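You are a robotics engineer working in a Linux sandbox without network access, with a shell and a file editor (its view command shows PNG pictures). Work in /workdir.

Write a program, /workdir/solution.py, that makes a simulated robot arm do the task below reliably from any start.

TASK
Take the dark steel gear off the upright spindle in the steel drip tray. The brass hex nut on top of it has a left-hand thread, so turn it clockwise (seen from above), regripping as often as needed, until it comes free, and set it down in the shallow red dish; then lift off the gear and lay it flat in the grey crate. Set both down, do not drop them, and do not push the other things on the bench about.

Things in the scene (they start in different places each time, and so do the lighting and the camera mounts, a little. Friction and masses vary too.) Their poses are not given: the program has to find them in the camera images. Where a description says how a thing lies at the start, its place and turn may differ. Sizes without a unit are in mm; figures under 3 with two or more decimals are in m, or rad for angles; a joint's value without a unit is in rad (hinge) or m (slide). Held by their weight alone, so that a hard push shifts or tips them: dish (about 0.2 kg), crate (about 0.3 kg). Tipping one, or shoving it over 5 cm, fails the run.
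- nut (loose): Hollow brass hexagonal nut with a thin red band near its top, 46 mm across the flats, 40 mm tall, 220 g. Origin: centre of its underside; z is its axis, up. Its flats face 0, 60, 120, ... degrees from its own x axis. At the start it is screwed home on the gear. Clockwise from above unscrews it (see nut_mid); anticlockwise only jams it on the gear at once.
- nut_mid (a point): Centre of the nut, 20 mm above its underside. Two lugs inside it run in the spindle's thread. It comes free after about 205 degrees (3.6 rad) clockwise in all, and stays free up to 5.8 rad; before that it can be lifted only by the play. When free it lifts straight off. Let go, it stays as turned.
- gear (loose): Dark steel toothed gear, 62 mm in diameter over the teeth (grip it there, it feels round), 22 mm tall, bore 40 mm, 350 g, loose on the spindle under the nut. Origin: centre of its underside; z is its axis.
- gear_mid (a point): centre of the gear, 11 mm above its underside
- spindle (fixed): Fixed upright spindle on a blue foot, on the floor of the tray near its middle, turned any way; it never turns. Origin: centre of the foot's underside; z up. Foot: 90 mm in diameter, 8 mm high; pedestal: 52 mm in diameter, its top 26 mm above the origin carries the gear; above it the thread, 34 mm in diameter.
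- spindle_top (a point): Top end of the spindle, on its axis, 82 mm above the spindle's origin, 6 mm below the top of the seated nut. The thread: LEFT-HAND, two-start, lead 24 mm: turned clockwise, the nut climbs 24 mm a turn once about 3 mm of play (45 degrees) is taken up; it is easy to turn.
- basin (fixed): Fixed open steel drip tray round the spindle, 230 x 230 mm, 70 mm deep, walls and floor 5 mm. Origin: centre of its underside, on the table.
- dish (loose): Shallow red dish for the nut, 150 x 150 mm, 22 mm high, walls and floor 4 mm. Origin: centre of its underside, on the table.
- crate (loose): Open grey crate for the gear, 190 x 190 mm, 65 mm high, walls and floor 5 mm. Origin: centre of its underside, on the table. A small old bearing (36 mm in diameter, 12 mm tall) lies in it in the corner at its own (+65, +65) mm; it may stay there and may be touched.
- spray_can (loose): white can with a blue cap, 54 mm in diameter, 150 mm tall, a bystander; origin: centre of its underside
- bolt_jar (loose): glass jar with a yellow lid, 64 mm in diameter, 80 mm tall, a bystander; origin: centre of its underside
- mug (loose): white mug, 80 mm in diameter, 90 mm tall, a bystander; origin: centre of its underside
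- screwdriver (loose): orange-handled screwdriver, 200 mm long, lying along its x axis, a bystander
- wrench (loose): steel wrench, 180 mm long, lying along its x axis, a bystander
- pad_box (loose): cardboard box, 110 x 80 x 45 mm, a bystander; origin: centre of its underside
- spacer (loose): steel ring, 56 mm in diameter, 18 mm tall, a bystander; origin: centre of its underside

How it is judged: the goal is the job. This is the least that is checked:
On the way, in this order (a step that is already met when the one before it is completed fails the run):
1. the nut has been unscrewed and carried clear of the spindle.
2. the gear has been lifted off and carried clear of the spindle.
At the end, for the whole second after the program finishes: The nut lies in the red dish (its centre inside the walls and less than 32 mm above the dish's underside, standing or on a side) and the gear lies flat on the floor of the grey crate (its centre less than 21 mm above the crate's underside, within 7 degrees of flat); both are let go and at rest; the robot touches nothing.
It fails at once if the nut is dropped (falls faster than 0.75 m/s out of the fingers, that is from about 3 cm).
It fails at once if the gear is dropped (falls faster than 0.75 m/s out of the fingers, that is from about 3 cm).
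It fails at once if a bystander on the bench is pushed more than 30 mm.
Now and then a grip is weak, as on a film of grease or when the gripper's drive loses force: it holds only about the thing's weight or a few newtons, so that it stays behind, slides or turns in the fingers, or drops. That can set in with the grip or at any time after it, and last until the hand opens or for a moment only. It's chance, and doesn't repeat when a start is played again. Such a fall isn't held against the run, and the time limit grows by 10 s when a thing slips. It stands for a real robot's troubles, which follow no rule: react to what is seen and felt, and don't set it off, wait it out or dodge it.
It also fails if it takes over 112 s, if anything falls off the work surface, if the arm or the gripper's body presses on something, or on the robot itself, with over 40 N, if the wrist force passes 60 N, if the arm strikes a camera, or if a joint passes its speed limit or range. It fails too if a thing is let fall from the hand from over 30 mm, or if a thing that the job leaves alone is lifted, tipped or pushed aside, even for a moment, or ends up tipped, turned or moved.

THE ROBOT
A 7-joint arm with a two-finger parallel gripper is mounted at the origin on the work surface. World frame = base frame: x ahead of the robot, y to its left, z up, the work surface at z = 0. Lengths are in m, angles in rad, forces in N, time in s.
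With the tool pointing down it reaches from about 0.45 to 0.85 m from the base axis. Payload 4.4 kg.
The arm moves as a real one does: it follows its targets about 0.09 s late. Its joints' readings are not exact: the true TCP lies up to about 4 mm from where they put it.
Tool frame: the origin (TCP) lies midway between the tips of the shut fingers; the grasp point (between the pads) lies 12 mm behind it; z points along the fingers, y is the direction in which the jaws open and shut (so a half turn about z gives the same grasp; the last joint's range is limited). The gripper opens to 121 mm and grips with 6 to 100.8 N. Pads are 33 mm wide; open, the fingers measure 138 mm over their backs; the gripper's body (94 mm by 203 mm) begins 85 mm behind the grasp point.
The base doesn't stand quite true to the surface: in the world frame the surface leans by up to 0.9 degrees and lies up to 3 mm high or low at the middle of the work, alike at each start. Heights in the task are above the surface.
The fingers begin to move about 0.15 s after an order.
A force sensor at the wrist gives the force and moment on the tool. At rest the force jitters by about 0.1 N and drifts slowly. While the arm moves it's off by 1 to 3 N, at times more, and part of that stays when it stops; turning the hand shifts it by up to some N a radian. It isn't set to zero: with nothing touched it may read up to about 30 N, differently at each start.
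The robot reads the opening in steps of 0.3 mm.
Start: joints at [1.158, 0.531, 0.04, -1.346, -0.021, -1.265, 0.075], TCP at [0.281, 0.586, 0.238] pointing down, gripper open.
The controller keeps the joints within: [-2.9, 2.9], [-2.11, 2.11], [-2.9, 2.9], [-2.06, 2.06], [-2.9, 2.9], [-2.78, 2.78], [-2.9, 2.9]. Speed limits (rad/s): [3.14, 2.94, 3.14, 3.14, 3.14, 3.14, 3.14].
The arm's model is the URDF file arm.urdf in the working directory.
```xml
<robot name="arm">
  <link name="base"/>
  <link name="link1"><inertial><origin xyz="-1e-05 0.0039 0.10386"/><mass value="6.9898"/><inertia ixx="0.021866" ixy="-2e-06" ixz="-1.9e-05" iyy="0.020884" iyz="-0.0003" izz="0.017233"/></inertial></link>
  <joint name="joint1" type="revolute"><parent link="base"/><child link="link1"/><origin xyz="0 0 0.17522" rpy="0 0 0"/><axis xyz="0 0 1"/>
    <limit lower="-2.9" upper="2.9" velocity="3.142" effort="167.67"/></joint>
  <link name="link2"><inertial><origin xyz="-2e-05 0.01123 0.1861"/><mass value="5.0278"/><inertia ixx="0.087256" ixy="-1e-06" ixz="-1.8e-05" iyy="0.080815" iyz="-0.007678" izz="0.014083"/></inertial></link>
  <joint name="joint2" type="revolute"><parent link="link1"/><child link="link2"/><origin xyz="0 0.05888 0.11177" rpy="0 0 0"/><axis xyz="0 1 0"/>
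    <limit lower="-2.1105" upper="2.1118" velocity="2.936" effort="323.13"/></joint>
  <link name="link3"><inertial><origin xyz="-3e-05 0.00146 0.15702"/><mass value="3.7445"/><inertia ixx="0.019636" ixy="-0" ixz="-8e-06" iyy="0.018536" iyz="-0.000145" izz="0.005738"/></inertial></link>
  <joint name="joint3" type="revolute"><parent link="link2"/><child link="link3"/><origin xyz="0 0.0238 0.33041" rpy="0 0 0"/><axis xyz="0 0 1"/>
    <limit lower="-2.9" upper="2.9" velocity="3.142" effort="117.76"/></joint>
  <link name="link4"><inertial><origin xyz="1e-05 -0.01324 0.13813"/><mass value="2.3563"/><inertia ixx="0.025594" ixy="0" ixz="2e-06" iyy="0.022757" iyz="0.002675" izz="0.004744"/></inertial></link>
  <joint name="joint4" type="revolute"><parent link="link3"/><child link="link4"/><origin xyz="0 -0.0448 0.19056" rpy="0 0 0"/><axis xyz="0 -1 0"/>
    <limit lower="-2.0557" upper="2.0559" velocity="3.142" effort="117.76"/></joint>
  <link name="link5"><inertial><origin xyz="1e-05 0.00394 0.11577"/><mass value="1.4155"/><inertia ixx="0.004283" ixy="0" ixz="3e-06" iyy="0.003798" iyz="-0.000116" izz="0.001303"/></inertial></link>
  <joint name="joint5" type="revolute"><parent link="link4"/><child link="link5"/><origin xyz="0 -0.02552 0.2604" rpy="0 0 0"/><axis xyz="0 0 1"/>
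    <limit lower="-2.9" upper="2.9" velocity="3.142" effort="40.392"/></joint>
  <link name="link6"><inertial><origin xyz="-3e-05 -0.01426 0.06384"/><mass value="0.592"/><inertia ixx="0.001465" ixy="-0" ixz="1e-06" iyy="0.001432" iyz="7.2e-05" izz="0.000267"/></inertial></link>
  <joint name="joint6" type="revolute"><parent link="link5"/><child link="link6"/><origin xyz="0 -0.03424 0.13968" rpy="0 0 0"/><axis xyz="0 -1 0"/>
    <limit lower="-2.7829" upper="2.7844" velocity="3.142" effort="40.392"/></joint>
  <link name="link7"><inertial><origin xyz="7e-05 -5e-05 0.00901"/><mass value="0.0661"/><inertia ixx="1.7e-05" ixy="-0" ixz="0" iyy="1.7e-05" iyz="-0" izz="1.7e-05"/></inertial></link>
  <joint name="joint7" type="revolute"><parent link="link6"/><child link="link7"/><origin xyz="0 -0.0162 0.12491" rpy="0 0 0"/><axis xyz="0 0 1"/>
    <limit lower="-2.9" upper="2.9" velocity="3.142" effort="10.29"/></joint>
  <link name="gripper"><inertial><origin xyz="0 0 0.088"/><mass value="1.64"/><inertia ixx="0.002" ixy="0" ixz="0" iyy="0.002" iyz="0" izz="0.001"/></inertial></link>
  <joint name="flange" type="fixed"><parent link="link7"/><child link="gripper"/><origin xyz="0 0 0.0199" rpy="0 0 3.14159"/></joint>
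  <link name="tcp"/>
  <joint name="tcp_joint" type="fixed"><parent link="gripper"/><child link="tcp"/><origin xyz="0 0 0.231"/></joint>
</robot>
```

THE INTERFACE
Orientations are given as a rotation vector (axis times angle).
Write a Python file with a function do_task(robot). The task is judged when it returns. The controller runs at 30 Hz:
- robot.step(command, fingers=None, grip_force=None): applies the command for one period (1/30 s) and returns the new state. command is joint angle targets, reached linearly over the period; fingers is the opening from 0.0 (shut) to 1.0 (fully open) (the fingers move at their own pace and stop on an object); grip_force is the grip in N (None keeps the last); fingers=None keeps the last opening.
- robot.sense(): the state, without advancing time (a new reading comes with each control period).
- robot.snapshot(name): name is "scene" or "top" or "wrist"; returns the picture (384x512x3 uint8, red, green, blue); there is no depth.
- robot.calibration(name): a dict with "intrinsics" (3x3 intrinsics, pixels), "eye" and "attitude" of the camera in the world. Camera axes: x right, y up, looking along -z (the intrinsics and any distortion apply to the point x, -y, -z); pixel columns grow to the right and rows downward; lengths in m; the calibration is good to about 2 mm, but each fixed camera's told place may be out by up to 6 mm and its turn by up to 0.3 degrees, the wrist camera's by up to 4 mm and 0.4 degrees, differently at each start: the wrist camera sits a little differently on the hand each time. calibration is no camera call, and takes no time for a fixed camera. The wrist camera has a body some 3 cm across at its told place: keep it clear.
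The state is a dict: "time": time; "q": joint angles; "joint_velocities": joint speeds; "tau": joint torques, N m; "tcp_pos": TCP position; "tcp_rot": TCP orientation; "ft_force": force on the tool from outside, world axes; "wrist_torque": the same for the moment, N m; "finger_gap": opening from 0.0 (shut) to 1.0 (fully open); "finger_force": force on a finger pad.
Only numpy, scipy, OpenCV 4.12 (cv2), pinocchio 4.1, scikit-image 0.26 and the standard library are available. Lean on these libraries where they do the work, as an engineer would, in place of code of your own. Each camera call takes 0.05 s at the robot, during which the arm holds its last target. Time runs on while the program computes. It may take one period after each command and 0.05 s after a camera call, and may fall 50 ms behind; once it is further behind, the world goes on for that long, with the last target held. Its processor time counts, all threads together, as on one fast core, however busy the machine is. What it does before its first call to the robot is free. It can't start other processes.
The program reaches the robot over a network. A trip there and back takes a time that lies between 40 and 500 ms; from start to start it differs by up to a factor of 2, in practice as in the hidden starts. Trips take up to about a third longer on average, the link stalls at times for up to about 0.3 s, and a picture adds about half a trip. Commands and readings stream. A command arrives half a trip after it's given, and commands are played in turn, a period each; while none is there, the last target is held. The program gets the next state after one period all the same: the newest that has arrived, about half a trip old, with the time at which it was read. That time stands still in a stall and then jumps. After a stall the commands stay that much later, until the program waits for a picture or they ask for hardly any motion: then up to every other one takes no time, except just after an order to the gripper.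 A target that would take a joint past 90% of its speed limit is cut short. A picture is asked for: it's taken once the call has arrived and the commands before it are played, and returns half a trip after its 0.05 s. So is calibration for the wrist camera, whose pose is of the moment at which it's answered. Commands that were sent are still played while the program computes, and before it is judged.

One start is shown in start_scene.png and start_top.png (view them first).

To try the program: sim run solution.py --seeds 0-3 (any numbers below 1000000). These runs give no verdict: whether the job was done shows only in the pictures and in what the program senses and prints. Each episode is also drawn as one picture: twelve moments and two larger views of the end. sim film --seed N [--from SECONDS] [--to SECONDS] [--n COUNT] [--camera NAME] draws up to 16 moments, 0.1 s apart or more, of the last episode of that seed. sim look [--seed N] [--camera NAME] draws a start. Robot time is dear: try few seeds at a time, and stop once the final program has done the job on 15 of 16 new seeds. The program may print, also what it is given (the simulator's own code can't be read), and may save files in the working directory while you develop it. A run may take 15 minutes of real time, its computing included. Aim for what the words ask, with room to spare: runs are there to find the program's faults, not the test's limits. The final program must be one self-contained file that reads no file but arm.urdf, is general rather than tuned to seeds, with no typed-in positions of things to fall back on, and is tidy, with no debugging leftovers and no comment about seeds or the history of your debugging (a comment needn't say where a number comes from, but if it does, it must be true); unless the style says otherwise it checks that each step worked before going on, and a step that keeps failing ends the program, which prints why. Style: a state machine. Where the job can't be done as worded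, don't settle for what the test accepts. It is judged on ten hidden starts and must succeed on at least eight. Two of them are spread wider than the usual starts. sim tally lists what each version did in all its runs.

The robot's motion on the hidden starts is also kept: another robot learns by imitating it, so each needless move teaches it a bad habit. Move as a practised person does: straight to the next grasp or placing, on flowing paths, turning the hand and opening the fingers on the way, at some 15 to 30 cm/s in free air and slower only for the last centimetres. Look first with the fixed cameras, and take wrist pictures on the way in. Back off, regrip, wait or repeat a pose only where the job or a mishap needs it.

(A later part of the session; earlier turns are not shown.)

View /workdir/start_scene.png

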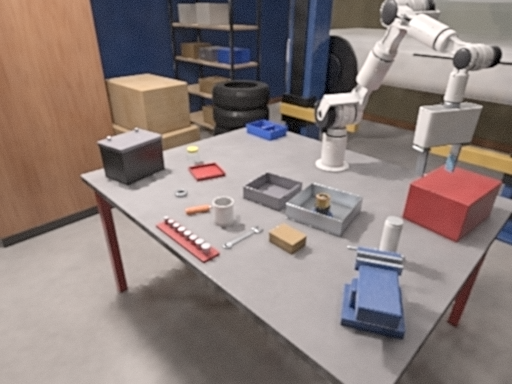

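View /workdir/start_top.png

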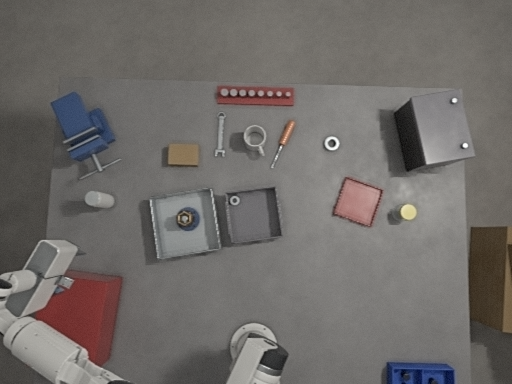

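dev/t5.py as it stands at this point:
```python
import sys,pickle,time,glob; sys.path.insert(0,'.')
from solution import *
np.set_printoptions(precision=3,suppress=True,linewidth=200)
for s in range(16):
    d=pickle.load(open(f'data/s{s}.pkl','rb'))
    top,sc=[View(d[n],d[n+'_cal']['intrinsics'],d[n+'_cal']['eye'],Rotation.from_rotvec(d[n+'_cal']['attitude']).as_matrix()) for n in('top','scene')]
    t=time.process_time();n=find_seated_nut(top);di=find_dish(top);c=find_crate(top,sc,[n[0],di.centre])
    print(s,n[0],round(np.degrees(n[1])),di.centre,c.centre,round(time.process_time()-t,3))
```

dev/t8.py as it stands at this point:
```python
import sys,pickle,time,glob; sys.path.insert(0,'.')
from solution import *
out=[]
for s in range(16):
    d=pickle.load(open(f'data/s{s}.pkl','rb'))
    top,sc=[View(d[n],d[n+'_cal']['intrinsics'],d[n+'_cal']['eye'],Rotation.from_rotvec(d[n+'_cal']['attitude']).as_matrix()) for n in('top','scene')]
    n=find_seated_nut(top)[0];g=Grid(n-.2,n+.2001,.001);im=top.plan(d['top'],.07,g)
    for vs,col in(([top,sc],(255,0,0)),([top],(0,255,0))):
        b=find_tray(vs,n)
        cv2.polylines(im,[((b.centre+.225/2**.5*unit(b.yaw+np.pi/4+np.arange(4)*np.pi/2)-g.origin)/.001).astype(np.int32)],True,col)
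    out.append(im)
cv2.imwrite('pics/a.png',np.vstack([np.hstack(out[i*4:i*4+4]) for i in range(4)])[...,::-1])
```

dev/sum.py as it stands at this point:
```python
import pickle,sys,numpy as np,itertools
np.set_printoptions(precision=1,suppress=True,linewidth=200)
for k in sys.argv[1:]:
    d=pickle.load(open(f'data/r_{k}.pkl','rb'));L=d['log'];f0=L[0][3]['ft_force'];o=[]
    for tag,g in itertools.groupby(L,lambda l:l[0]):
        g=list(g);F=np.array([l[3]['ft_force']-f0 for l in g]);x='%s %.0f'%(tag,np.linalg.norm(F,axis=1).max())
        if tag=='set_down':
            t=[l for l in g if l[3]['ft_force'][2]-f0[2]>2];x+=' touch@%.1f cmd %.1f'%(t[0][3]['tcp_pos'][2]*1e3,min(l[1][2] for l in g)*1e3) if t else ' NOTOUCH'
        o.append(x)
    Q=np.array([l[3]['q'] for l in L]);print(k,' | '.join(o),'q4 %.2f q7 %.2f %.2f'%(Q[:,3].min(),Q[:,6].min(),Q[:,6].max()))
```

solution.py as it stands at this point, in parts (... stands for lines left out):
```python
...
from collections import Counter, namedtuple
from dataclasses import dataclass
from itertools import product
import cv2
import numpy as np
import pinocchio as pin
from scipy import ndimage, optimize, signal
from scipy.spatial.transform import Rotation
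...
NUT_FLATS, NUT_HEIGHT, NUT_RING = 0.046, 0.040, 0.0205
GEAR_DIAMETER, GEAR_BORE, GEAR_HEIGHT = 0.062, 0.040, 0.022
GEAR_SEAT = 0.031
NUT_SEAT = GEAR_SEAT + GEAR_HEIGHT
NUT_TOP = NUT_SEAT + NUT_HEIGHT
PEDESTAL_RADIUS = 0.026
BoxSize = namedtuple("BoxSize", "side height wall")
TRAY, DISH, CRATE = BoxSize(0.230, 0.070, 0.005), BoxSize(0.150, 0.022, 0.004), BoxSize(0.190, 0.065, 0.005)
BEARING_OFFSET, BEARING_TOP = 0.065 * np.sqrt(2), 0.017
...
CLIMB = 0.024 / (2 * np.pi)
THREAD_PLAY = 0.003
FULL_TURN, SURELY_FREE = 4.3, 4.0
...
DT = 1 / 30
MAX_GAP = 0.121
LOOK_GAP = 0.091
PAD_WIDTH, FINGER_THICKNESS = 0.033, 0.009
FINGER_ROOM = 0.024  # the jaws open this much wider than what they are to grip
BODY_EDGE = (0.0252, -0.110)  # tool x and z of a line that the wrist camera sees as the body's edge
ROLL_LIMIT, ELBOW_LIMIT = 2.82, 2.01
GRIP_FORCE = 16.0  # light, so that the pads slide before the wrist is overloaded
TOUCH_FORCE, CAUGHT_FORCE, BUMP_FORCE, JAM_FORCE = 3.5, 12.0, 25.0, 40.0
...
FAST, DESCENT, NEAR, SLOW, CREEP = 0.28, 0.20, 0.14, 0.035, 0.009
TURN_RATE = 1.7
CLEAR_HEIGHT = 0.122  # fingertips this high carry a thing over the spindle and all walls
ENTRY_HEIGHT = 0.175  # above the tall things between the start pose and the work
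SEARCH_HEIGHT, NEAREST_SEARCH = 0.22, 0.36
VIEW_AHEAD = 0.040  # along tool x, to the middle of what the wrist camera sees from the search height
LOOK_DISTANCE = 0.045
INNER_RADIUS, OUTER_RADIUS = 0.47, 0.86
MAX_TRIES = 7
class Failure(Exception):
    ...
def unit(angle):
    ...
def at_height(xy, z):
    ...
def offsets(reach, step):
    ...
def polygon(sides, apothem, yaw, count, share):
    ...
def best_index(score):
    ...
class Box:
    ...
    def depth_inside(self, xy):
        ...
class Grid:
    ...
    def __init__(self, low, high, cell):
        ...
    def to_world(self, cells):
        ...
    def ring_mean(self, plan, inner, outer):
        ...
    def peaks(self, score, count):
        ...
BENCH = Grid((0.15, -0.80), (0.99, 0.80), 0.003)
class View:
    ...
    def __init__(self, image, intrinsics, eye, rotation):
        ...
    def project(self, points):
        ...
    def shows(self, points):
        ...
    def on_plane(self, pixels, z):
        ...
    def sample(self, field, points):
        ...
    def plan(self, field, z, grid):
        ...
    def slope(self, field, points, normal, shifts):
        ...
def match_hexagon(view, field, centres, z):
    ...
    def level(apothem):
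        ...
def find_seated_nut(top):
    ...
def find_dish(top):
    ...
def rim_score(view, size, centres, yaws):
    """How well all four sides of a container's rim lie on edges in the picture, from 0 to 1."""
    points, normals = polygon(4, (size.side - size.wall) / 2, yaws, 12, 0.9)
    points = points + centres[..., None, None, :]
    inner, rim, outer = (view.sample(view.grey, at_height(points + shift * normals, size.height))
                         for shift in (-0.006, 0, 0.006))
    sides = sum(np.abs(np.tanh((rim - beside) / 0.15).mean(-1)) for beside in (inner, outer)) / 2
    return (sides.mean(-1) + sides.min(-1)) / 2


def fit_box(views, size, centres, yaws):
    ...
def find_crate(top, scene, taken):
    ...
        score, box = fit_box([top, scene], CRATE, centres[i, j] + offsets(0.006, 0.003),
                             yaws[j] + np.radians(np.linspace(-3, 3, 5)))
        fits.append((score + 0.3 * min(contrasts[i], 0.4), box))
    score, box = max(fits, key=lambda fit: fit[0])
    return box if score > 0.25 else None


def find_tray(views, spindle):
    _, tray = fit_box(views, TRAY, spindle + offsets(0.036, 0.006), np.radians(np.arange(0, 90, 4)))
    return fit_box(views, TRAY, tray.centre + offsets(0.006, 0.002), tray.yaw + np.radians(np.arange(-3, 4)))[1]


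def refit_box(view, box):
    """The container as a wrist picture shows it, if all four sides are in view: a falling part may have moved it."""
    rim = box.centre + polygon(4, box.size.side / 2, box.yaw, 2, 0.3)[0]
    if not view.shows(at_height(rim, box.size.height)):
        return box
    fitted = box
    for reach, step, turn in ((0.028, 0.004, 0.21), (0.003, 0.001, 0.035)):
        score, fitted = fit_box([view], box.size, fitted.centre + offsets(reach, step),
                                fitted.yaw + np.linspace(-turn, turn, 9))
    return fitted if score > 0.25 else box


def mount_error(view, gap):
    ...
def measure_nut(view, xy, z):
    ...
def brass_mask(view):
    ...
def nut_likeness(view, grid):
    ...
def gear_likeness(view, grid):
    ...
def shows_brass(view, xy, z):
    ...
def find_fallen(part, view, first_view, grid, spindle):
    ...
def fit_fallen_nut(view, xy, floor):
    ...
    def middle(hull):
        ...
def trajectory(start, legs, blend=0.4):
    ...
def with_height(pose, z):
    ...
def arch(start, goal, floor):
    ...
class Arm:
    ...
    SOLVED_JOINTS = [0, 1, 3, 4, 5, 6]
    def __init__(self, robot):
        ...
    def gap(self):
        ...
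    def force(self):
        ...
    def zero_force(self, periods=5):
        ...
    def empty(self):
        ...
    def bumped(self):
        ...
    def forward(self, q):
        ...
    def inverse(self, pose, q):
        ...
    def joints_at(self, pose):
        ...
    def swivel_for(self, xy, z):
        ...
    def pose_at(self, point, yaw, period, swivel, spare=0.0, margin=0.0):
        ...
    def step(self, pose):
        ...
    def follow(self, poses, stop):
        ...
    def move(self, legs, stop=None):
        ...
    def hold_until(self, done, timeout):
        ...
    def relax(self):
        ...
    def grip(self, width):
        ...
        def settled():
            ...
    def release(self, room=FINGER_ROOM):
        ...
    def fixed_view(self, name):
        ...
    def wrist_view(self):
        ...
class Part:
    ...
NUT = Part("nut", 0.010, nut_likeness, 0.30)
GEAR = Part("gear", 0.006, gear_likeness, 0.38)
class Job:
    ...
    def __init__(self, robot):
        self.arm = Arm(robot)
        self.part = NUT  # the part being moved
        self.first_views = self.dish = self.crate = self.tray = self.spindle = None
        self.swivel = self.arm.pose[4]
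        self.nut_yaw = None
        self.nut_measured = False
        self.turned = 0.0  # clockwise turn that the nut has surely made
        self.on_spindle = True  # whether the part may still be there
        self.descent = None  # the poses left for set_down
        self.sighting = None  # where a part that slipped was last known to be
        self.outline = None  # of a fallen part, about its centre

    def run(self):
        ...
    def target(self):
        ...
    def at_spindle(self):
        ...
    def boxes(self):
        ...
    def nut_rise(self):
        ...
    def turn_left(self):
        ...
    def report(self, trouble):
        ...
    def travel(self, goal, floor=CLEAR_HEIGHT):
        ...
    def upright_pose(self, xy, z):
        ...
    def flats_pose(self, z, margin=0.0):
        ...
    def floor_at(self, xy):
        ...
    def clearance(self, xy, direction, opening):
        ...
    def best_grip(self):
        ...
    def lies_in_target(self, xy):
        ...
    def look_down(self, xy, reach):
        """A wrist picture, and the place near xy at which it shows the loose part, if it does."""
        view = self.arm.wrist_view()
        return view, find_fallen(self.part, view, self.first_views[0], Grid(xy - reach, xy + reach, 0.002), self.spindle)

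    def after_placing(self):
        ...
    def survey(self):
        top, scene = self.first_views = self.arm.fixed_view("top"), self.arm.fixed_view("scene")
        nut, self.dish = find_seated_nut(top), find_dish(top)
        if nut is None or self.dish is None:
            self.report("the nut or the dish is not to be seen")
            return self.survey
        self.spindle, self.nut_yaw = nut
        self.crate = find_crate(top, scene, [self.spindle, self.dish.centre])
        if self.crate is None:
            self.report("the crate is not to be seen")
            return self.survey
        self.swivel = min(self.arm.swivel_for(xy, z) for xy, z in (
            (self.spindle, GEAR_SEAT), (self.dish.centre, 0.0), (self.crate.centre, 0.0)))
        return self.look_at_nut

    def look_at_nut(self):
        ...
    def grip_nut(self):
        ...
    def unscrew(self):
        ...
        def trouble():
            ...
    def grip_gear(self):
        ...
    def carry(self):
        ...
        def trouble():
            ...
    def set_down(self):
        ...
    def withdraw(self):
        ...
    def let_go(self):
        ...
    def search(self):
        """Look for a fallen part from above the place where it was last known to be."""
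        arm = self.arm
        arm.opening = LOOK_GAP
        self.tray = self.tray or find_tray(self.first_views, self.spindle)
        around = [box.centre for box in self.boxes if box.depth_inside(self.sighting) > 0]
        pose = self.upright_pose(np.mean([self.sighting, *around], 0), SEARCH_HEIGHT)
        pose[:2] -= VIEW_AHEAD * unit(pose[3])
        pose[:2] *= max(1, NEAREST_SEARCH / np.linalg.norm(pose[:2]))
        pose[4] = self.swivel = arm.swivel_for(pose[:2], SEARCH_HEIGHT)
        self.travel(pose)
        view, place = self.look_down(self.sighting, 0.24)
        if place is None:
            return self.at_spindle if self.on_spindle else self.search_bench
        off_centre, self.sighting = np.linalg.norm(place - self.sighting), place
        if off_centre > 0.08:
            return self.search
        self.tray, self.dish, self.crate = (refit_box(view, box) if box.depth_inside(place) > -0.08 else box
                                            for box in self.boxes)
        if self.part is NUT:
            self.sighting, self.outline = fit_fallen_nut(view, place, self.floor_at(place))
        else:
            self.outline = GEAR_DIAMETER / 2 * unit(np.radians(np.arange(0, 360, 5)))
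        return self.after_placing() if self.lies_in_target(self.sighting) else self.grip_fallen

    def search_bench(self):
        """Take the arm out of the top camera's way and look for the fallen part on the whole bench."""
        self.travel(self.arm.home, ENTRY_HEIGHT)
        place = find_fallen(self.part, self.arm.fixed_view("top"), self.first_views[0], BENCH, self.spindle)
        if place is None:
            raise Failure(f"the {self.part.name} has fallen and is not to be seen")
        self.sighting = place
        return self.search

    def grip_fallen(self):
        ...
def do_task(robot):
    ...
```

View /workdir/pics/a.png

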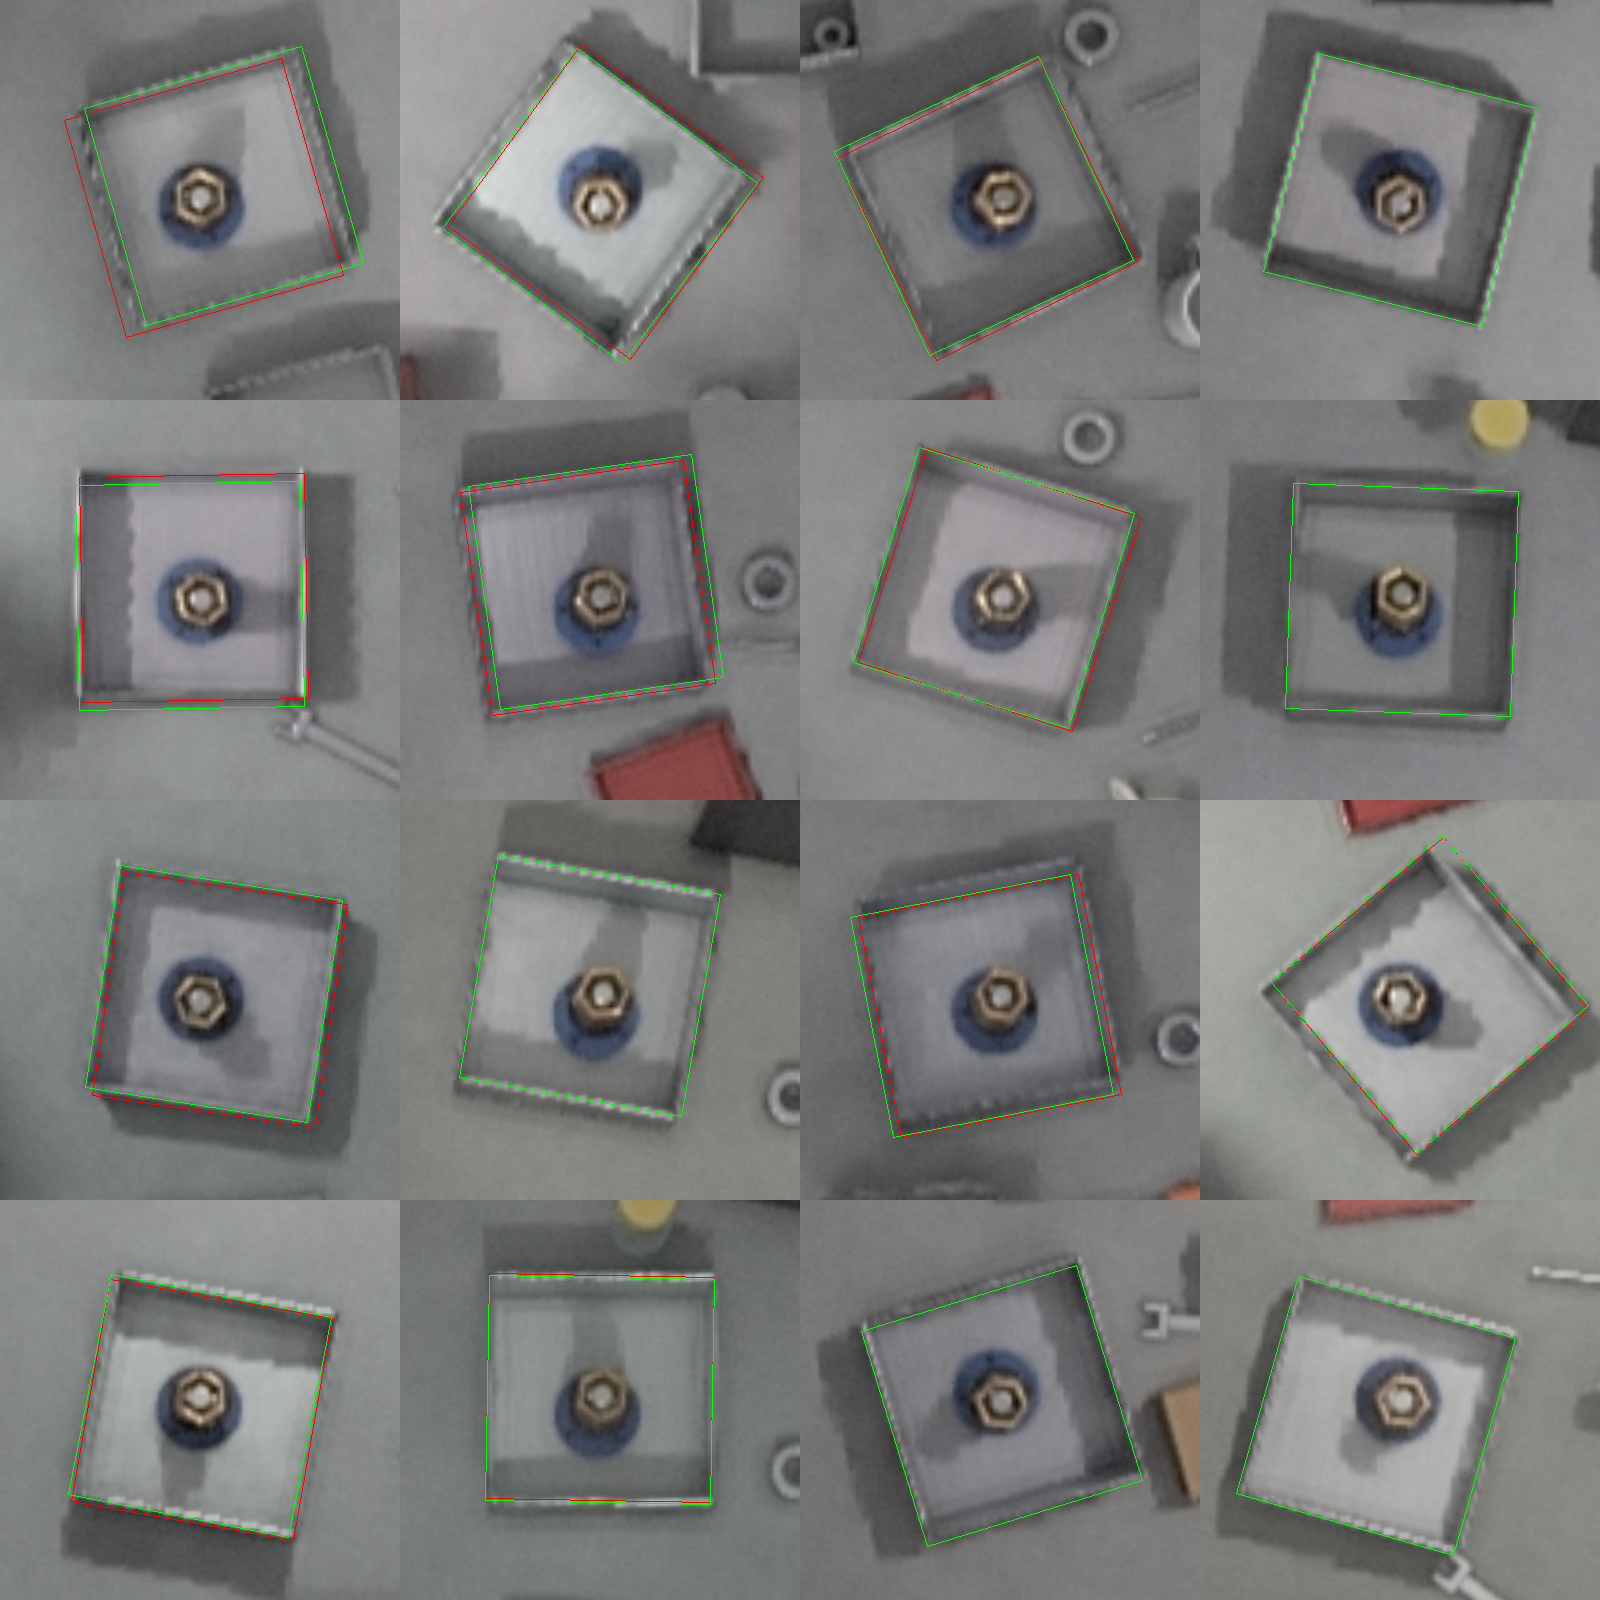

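```bash
cd /workdir; python3 dev/t5.py > dev/before.txt; python3 - <<'E'
exec(open('dev/ed.py').read())
rep('''    sides = sum(np.abs(np.tanh((rim - beside) / 0.15).mean(-1)) for beside in (inner, outer)) / 2
''','''    edges = sum(np.abs(np.tanh((rim - beside) / 0.15).mean(-1)) for beside in (inner, outer)) / 2
    ridges = np.tanh(np.maximum(rim - np.maximum(inner, outer), 0) / 0.1).mean(-1)
    sides = edges + ridges
''')
rep("lie on edges in the picture, from 0 to 1.","lie on edges or bright lines in the picture.")
save()
E
python3 dev/t5.py | paste - dev/before.txt | awk '{print}' | cut -c1-170; python3 dev/t8.py; cp pics/a.png pics/b.png;  python3 dev/t7.py 401127582 421874384 404212732 415602555 428625047 411095819 423850738 >/dev/null
```

View /workdir/pics/b.png

View /workdir/pics/a.png

```text
0 [ 0.42  -0.155] 0 [0.43  0.333] [0.538 0.105] 0.134	0 [ 0.42  -0.155] 0 [0.43  0.333] [0.535 0.105] 0.128
1 [0.428 0.331] 25 [ 0.592 -0.31 ] [0.616 0.116] 0.13	1 [0.428 0.331] 25 [ 0.592 -0.31 ] [0.619 0.116] 0.125
2 [ 0.628 -0.105] 25 [0.581 0.178] [ 0.382 -0.331] 0.13	2 [ 0.628 -0.105] 25 [0.581 0.178] [ 0.388 -0.335] 0.127
3 [0.447 0.236] 0 [ 0.429 -0.377] [ 0.511 -0.052] 0.127	3 [0.447 0.236] 0 [ 0.429 -0.377] [ 0.505 -0.052] 0.125
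4 [ 0.474 -0.028] 45 [0.573 0.313] [ 0.52  -0.388] 0.129	4 [ 0.474 -0.028] 45 [0.573 0.313] [ 0.52  -0.385] 0.123
5 [ 0.536 -0.228] 20 [ 0.625 -0.021] [0.499 0.391] 0.126	5 [ 0.536 -0.228] 20 [ 0.625 -0.021] [0.508 0.388] 0.12
6 [ 0.601 -0.262] 35 [0.571 0.088] [0.52  0.392] 0.128	6 [ 0.601 -0.262] 35 [0.571 0.088] [0.526 0.395] 0.119
7 [ 0.492 -0.388] 5 [0.574 0.336] [0.481 0.051] 0.126	7 [ 0.492 -0.388] 5 [0.574 0.336] [0.478 0.045] 0.123
8 [0.425 0.073] 45 [ 0.517 -0.283] [0.472 0.378] 0.13	8 [0.425 0.073] 45 [ 0.517 -0.283] [0.475 0.381] 0.122
9 [ 0.573 -0.389] 25 [0.494 0.383] [0.472 0.092] 0.127	9 [ 0.573 -0.389] 25 [0.494 0.383] [0.469 0.086] 0.122
10 [ 0.585 -0.302] 40 [0.514 0.205] [ 0.505 -0.018] 0.133	10 [ 0.585 -0.302] 40 [0.514 0.205] [ 0.505 -0.015] 0.126
11 [ 0.414 -0.12 ] 20 [ 0.414 -0.39 ] [0.529 0.302] 0.131	11 [ 0.414 -0.12 ] 20 [ 0.414 -0.39 ] [0.532 0.302] 0.12
12 [ 0.466 -0.178] 0 [0.392 0.376] [0.631 0.128] 0.129	12 [ 0.466 -0.178] 0 [0.392 0.376] [0.631 0.134] 0.122
13 [ 0.55  -0.337] 5 [0.398 0.261] [0.542 0.005] 0.128	13 [ 0.55  -0.337] 5 [0.398 0.261] [0.543 0.002] 0.127
14 [0.543 0.214] 40 [ 0.389 -0.347] [ 0.655 -0.114] 0.124	14 [0.543 0.214] 40 [ 0.389 -0.347] [ 0.658 -0.115] 0.125
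15 [0.522 0.047] 40 [ 0.517 -0.22 ] [0.525 0.392] 0.129	15 [0.522 0.047] 40 [ 0.517 -0.22 ] [0.522 0.398] 0.129
```

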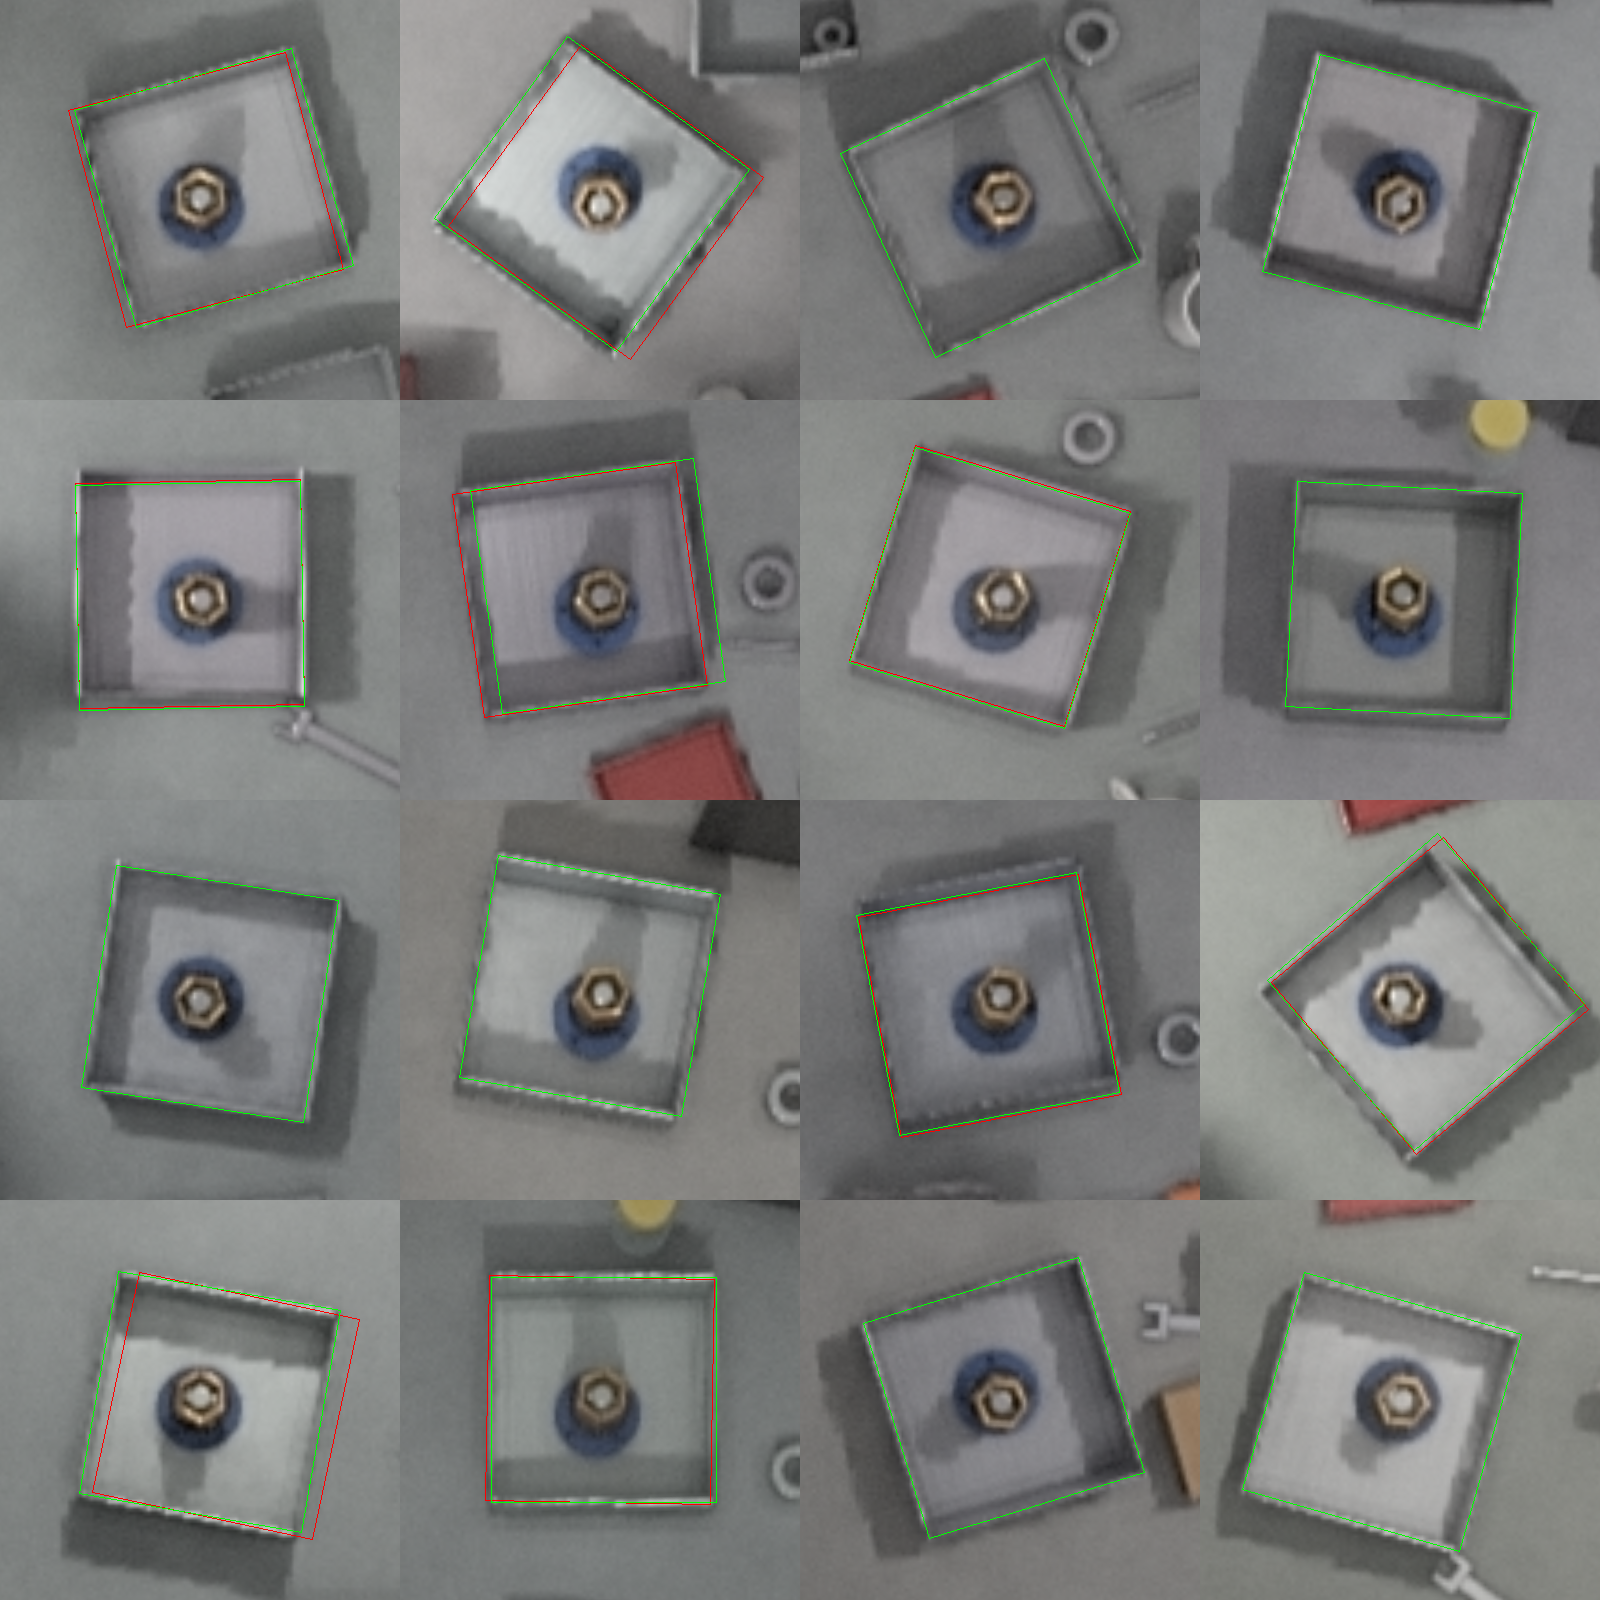

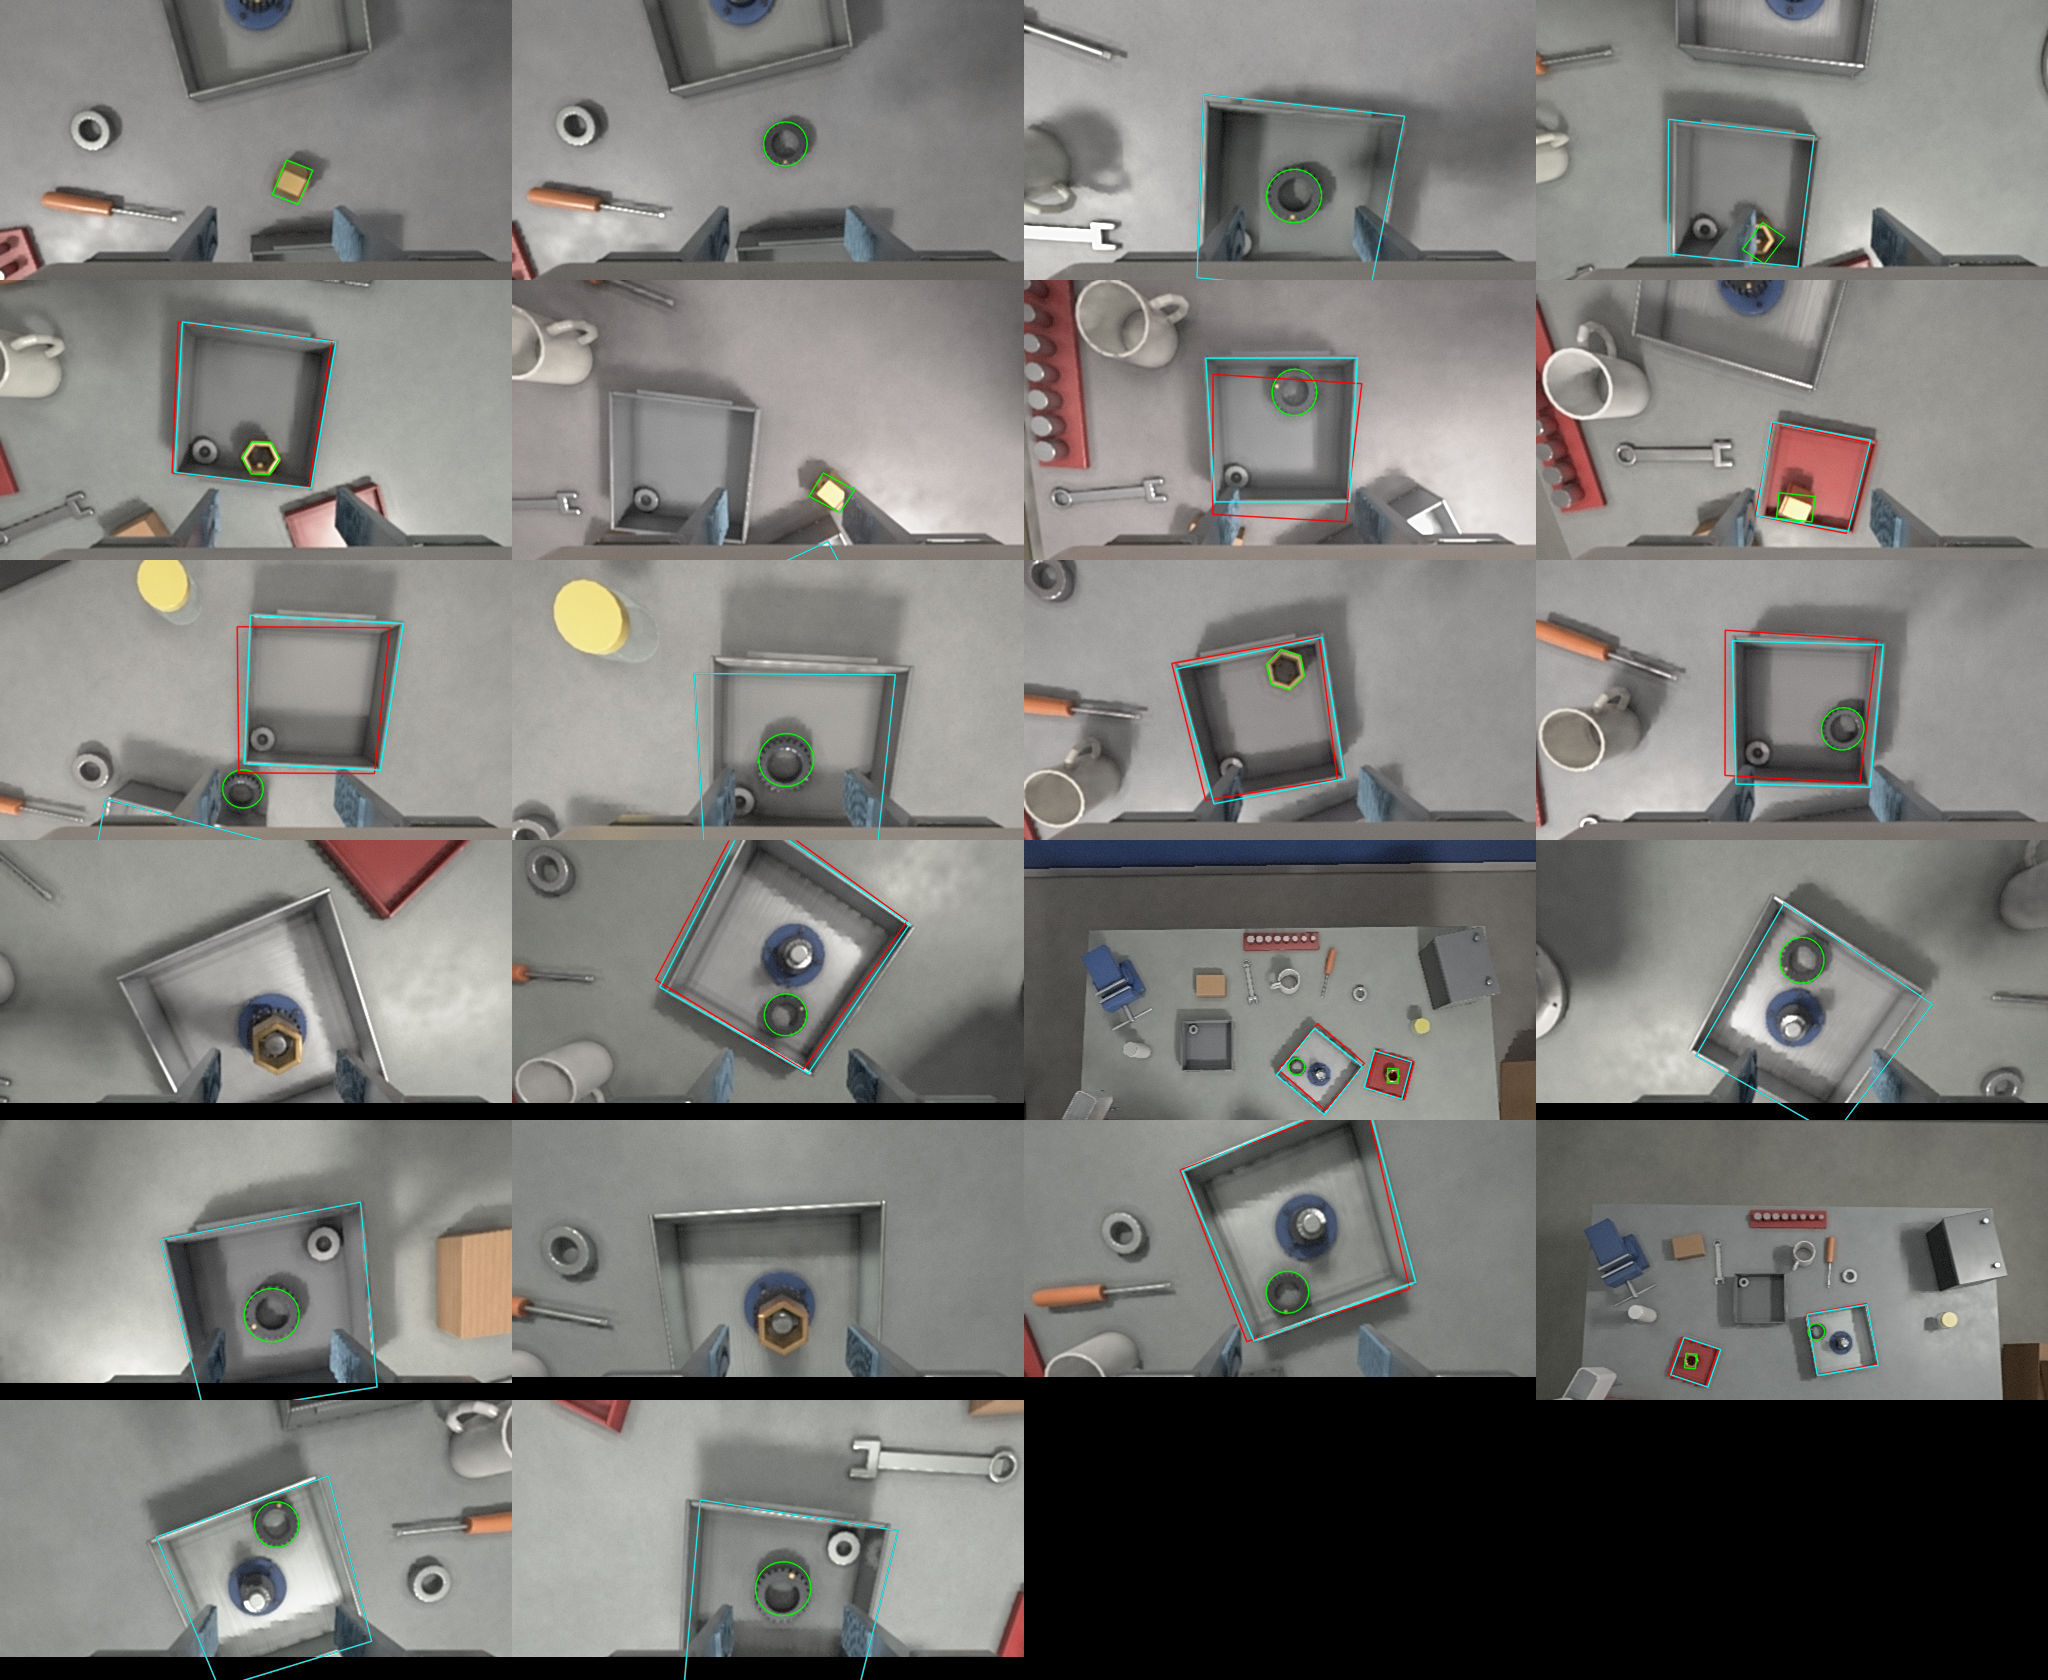

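```bash
cd /workdir; python3 - <<'E'
exec(open('dev/ed.py').read())
between("def find_tray(","def refit_box",'''def find_tray(top, spindle):
    _, rough = fit_box([top], TRAY, spindle + offsets(0.032, 0.004), np.radians(np.arange(0, 90, 3)))
    return fit_box([top], TRAY, rough.centre + offsets(0.004, 0.002), rough.yaw + np.radians(np.arange(-2, 3)))[1]


''')
s=s.replace("self.first_views[0]","self.first_view").replace("find_tray(self.first_views,","find_tray(self.first_view,")
rep("top, scene = self.first_views = self","top, scene = self")
rep("self.first_views = self.dish","self.first_view = self.dish")
rep("        self.swivel = min(self.arm.swivel_for","        self.first_view = top\n        self.swivel = min(self.arm.swivel_for")
save()
E
cat solution.py dev/inj2.py dev/wrap.py > e1.py && sim run e1.py --seeds 9-10 | tee dev/out.txt; cat solution.py dev/inj1.py dev/wrap.py > e1.py && sim run e1.py --seeds 0-1 | tee -a dev/out.txt; K=$(grep -oE "^ +[0-9]{9}" dev/out.txt); python3 dev/sum.py $K
```

```text
seed 9: ran (44.51 s, 0.17 s of it while the program computed)
  peaks (forces smoothed over 0.04 s; joint_speed as a share of its limit): {'wrist_N': 24.65, 'joint_speed': 0.54}
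  printed:
    9.7 s: the nut did not follow the fingers
    17.0 s: the nut slipped or stuck
    34.2 s: the gear slipped or stuck
    done: the nut is in the dish and the gear in the crate
    survey@0.0 look_at_nut@0.0 grip_nut@5.5 unscrew@7.6 look_at_nut@10.9 grip_nut@11.9 unscrew@14.1 carry@15.7 let_go@17.0 search@17.0 look_at_nut@18.1 grip_nut@19.4 carry@21.5 set_down@25.3 grip_gear@27.6 carry@32.9 let_go@34.2 grip_gear@34.2 carry@36.2 set_down@39.2 withdraw@41.5
    414543574 spindle [ 0.568 -0.389] mount [-1.1  2.   0. ] swivel -0.16
seed 10: ran (39.8 s, 0.15 s of it while the program computed)
  peaks (forces smoothed over 0.04 s; joint_speed as a share of its limit): {'wrist_N': 23.92, 'joint_speed': 0.64}
  printed:
    8.5 s: the nut did not follow the fingers
    16.2 s: the nut slipped or stuck
    30.9 s: the gear slipped or stuck
    done: the nut is in the dish and the gear in the crate
    survey@0.0 look_at_nut@0.0 grip_nut@4.8 unscrew@7.1 look_at_nut@9.7 grip_nut@10.6 unscrew@12.8 carry@14.9 let_go@16.2 search@16.2 look_at_nut@17.3 grip_nut@18.5 carry@20.5 set_down@23.3 grip_gear@25.3 carry@29.7 let_go@30.9 grip_gear@30.9 carry@32.7 set_down@35.2 withdraw@37.0
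    440942119 spindle [ 0.586 -0.302] mount [-1.6 -3.1  0. ] swivel 0.04
seed 9 drawn, picture: /workdir/pics/film_48_9.png
seed 10 drawn, picture: /workdir/pics/film_48_10.png
2 run
seed 0: ran (38.08 s, 0.19 s of it while the program computed)
  peaks (forces smoothed over 0.04 s; joint_speed as a share of its limit): {'wrist_N': 35.13, 'joint_speed': 0.55}
  printed:
    11.8 s: the nut slipped or stuck
    30.5 s: the gear slipped or stuck
    34.7 s: the gear slipped or stuck
    done: the nut is in the dish and the gear in the crate
    survey@0.0 look_at_nut@0.0 grip_nut@4.6 unscrew@6.8 carry@9.8 let_go@11.8 search@11.8 search@12.9 grip_fallen@13.9 carry@19.9 set_down@22.0 grip_gear@25.2 carry@29.7 let_go@30.5 grip_gear@30.5 carry@32.3 let_go@34.7 search@34.7
    421874384 spindle [ 0.414 -0.155] mount [-3.2  1.   0. ] swivel -0.46
seed 1: ran (21.62 s, 0.23 s of it while the program computed)
  peaks (forces smoothed over 0.04 s; joint_speed as a share of its limit): {'wrist_N': 4.64, 'joint_speed': 0.68}
  printed:
    10.3 s: the nut slipped or stuck
    stopped: the place [0.361 0.134] is too near the base
    survey@0.0 look_at_nut@0.0 grip_nut@3.1 unscrew@5.4 carry@8.3 let_go@10.3 search@10.3 search@11.8 search_bench@13.9 search@16.7 grip_fallen@19.6
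    404212732 spindle [0.429 0.322] mount [-2.2 -2.5  0. ] swivel -0.46
seed 0 drawn, picture: /workdir/pics/film_50_0.png
seed 1 drawn, picture: /workdir/pics/film_50_1.png
2 run
414543574 look_at_nut 4 | grip_nut 2 | unscrew 5 | look_at_nut 5 | grip_nut 3 | unscrew 7 | carry 7 | search 3 | look_at_nut 5 | grip_nut 2 | carry 7 | set_down 23 touch@11.9 cmd 7.2 | grip_gear 4 | carry 6 | grip_gear 4 | carry 5 | set_down 25 touch@9.5 cmd 4.4 | withdraw 3 q4 -2.00 q7 -2.64 2.04
440942119 look_at_nut 3 | grip_nut 2 | unscrew 4 | look_at_nut 4 | grip_nut 2 | unscrew 4 | carry 4 | search 4 | look_at_nut 3 | grip_nut 3 | carry 7 | set_down 21 touch@12.0 cmd 8.4 | grip_gear 4 | carry 7 | grip_gear 6 | carry 6 | set_down 25 touch@9.9 cmd 6.4 | withdraw 3 q4 -2.00 q7 -1.64 2.66
421874384 look_at_nut 4 | grip_nut 2 | unscrew 6 | carry 5 | search 4 | grip_fallen 3 | carry 5 | set_down 36 touch@17.3 cmd 0.0 | grip_gear 24 | carry 4 | grip_gear 5 | carry 6 | search 3 q4 -2.01 q7 -2.13 2.32
404212732 look_at_nut 4 | grip_nut 2 | unscrew 6 | carry 6 | search 4 | search_bench 4 | search 3 q4 -1.98 q7 -2.33 1.97
```

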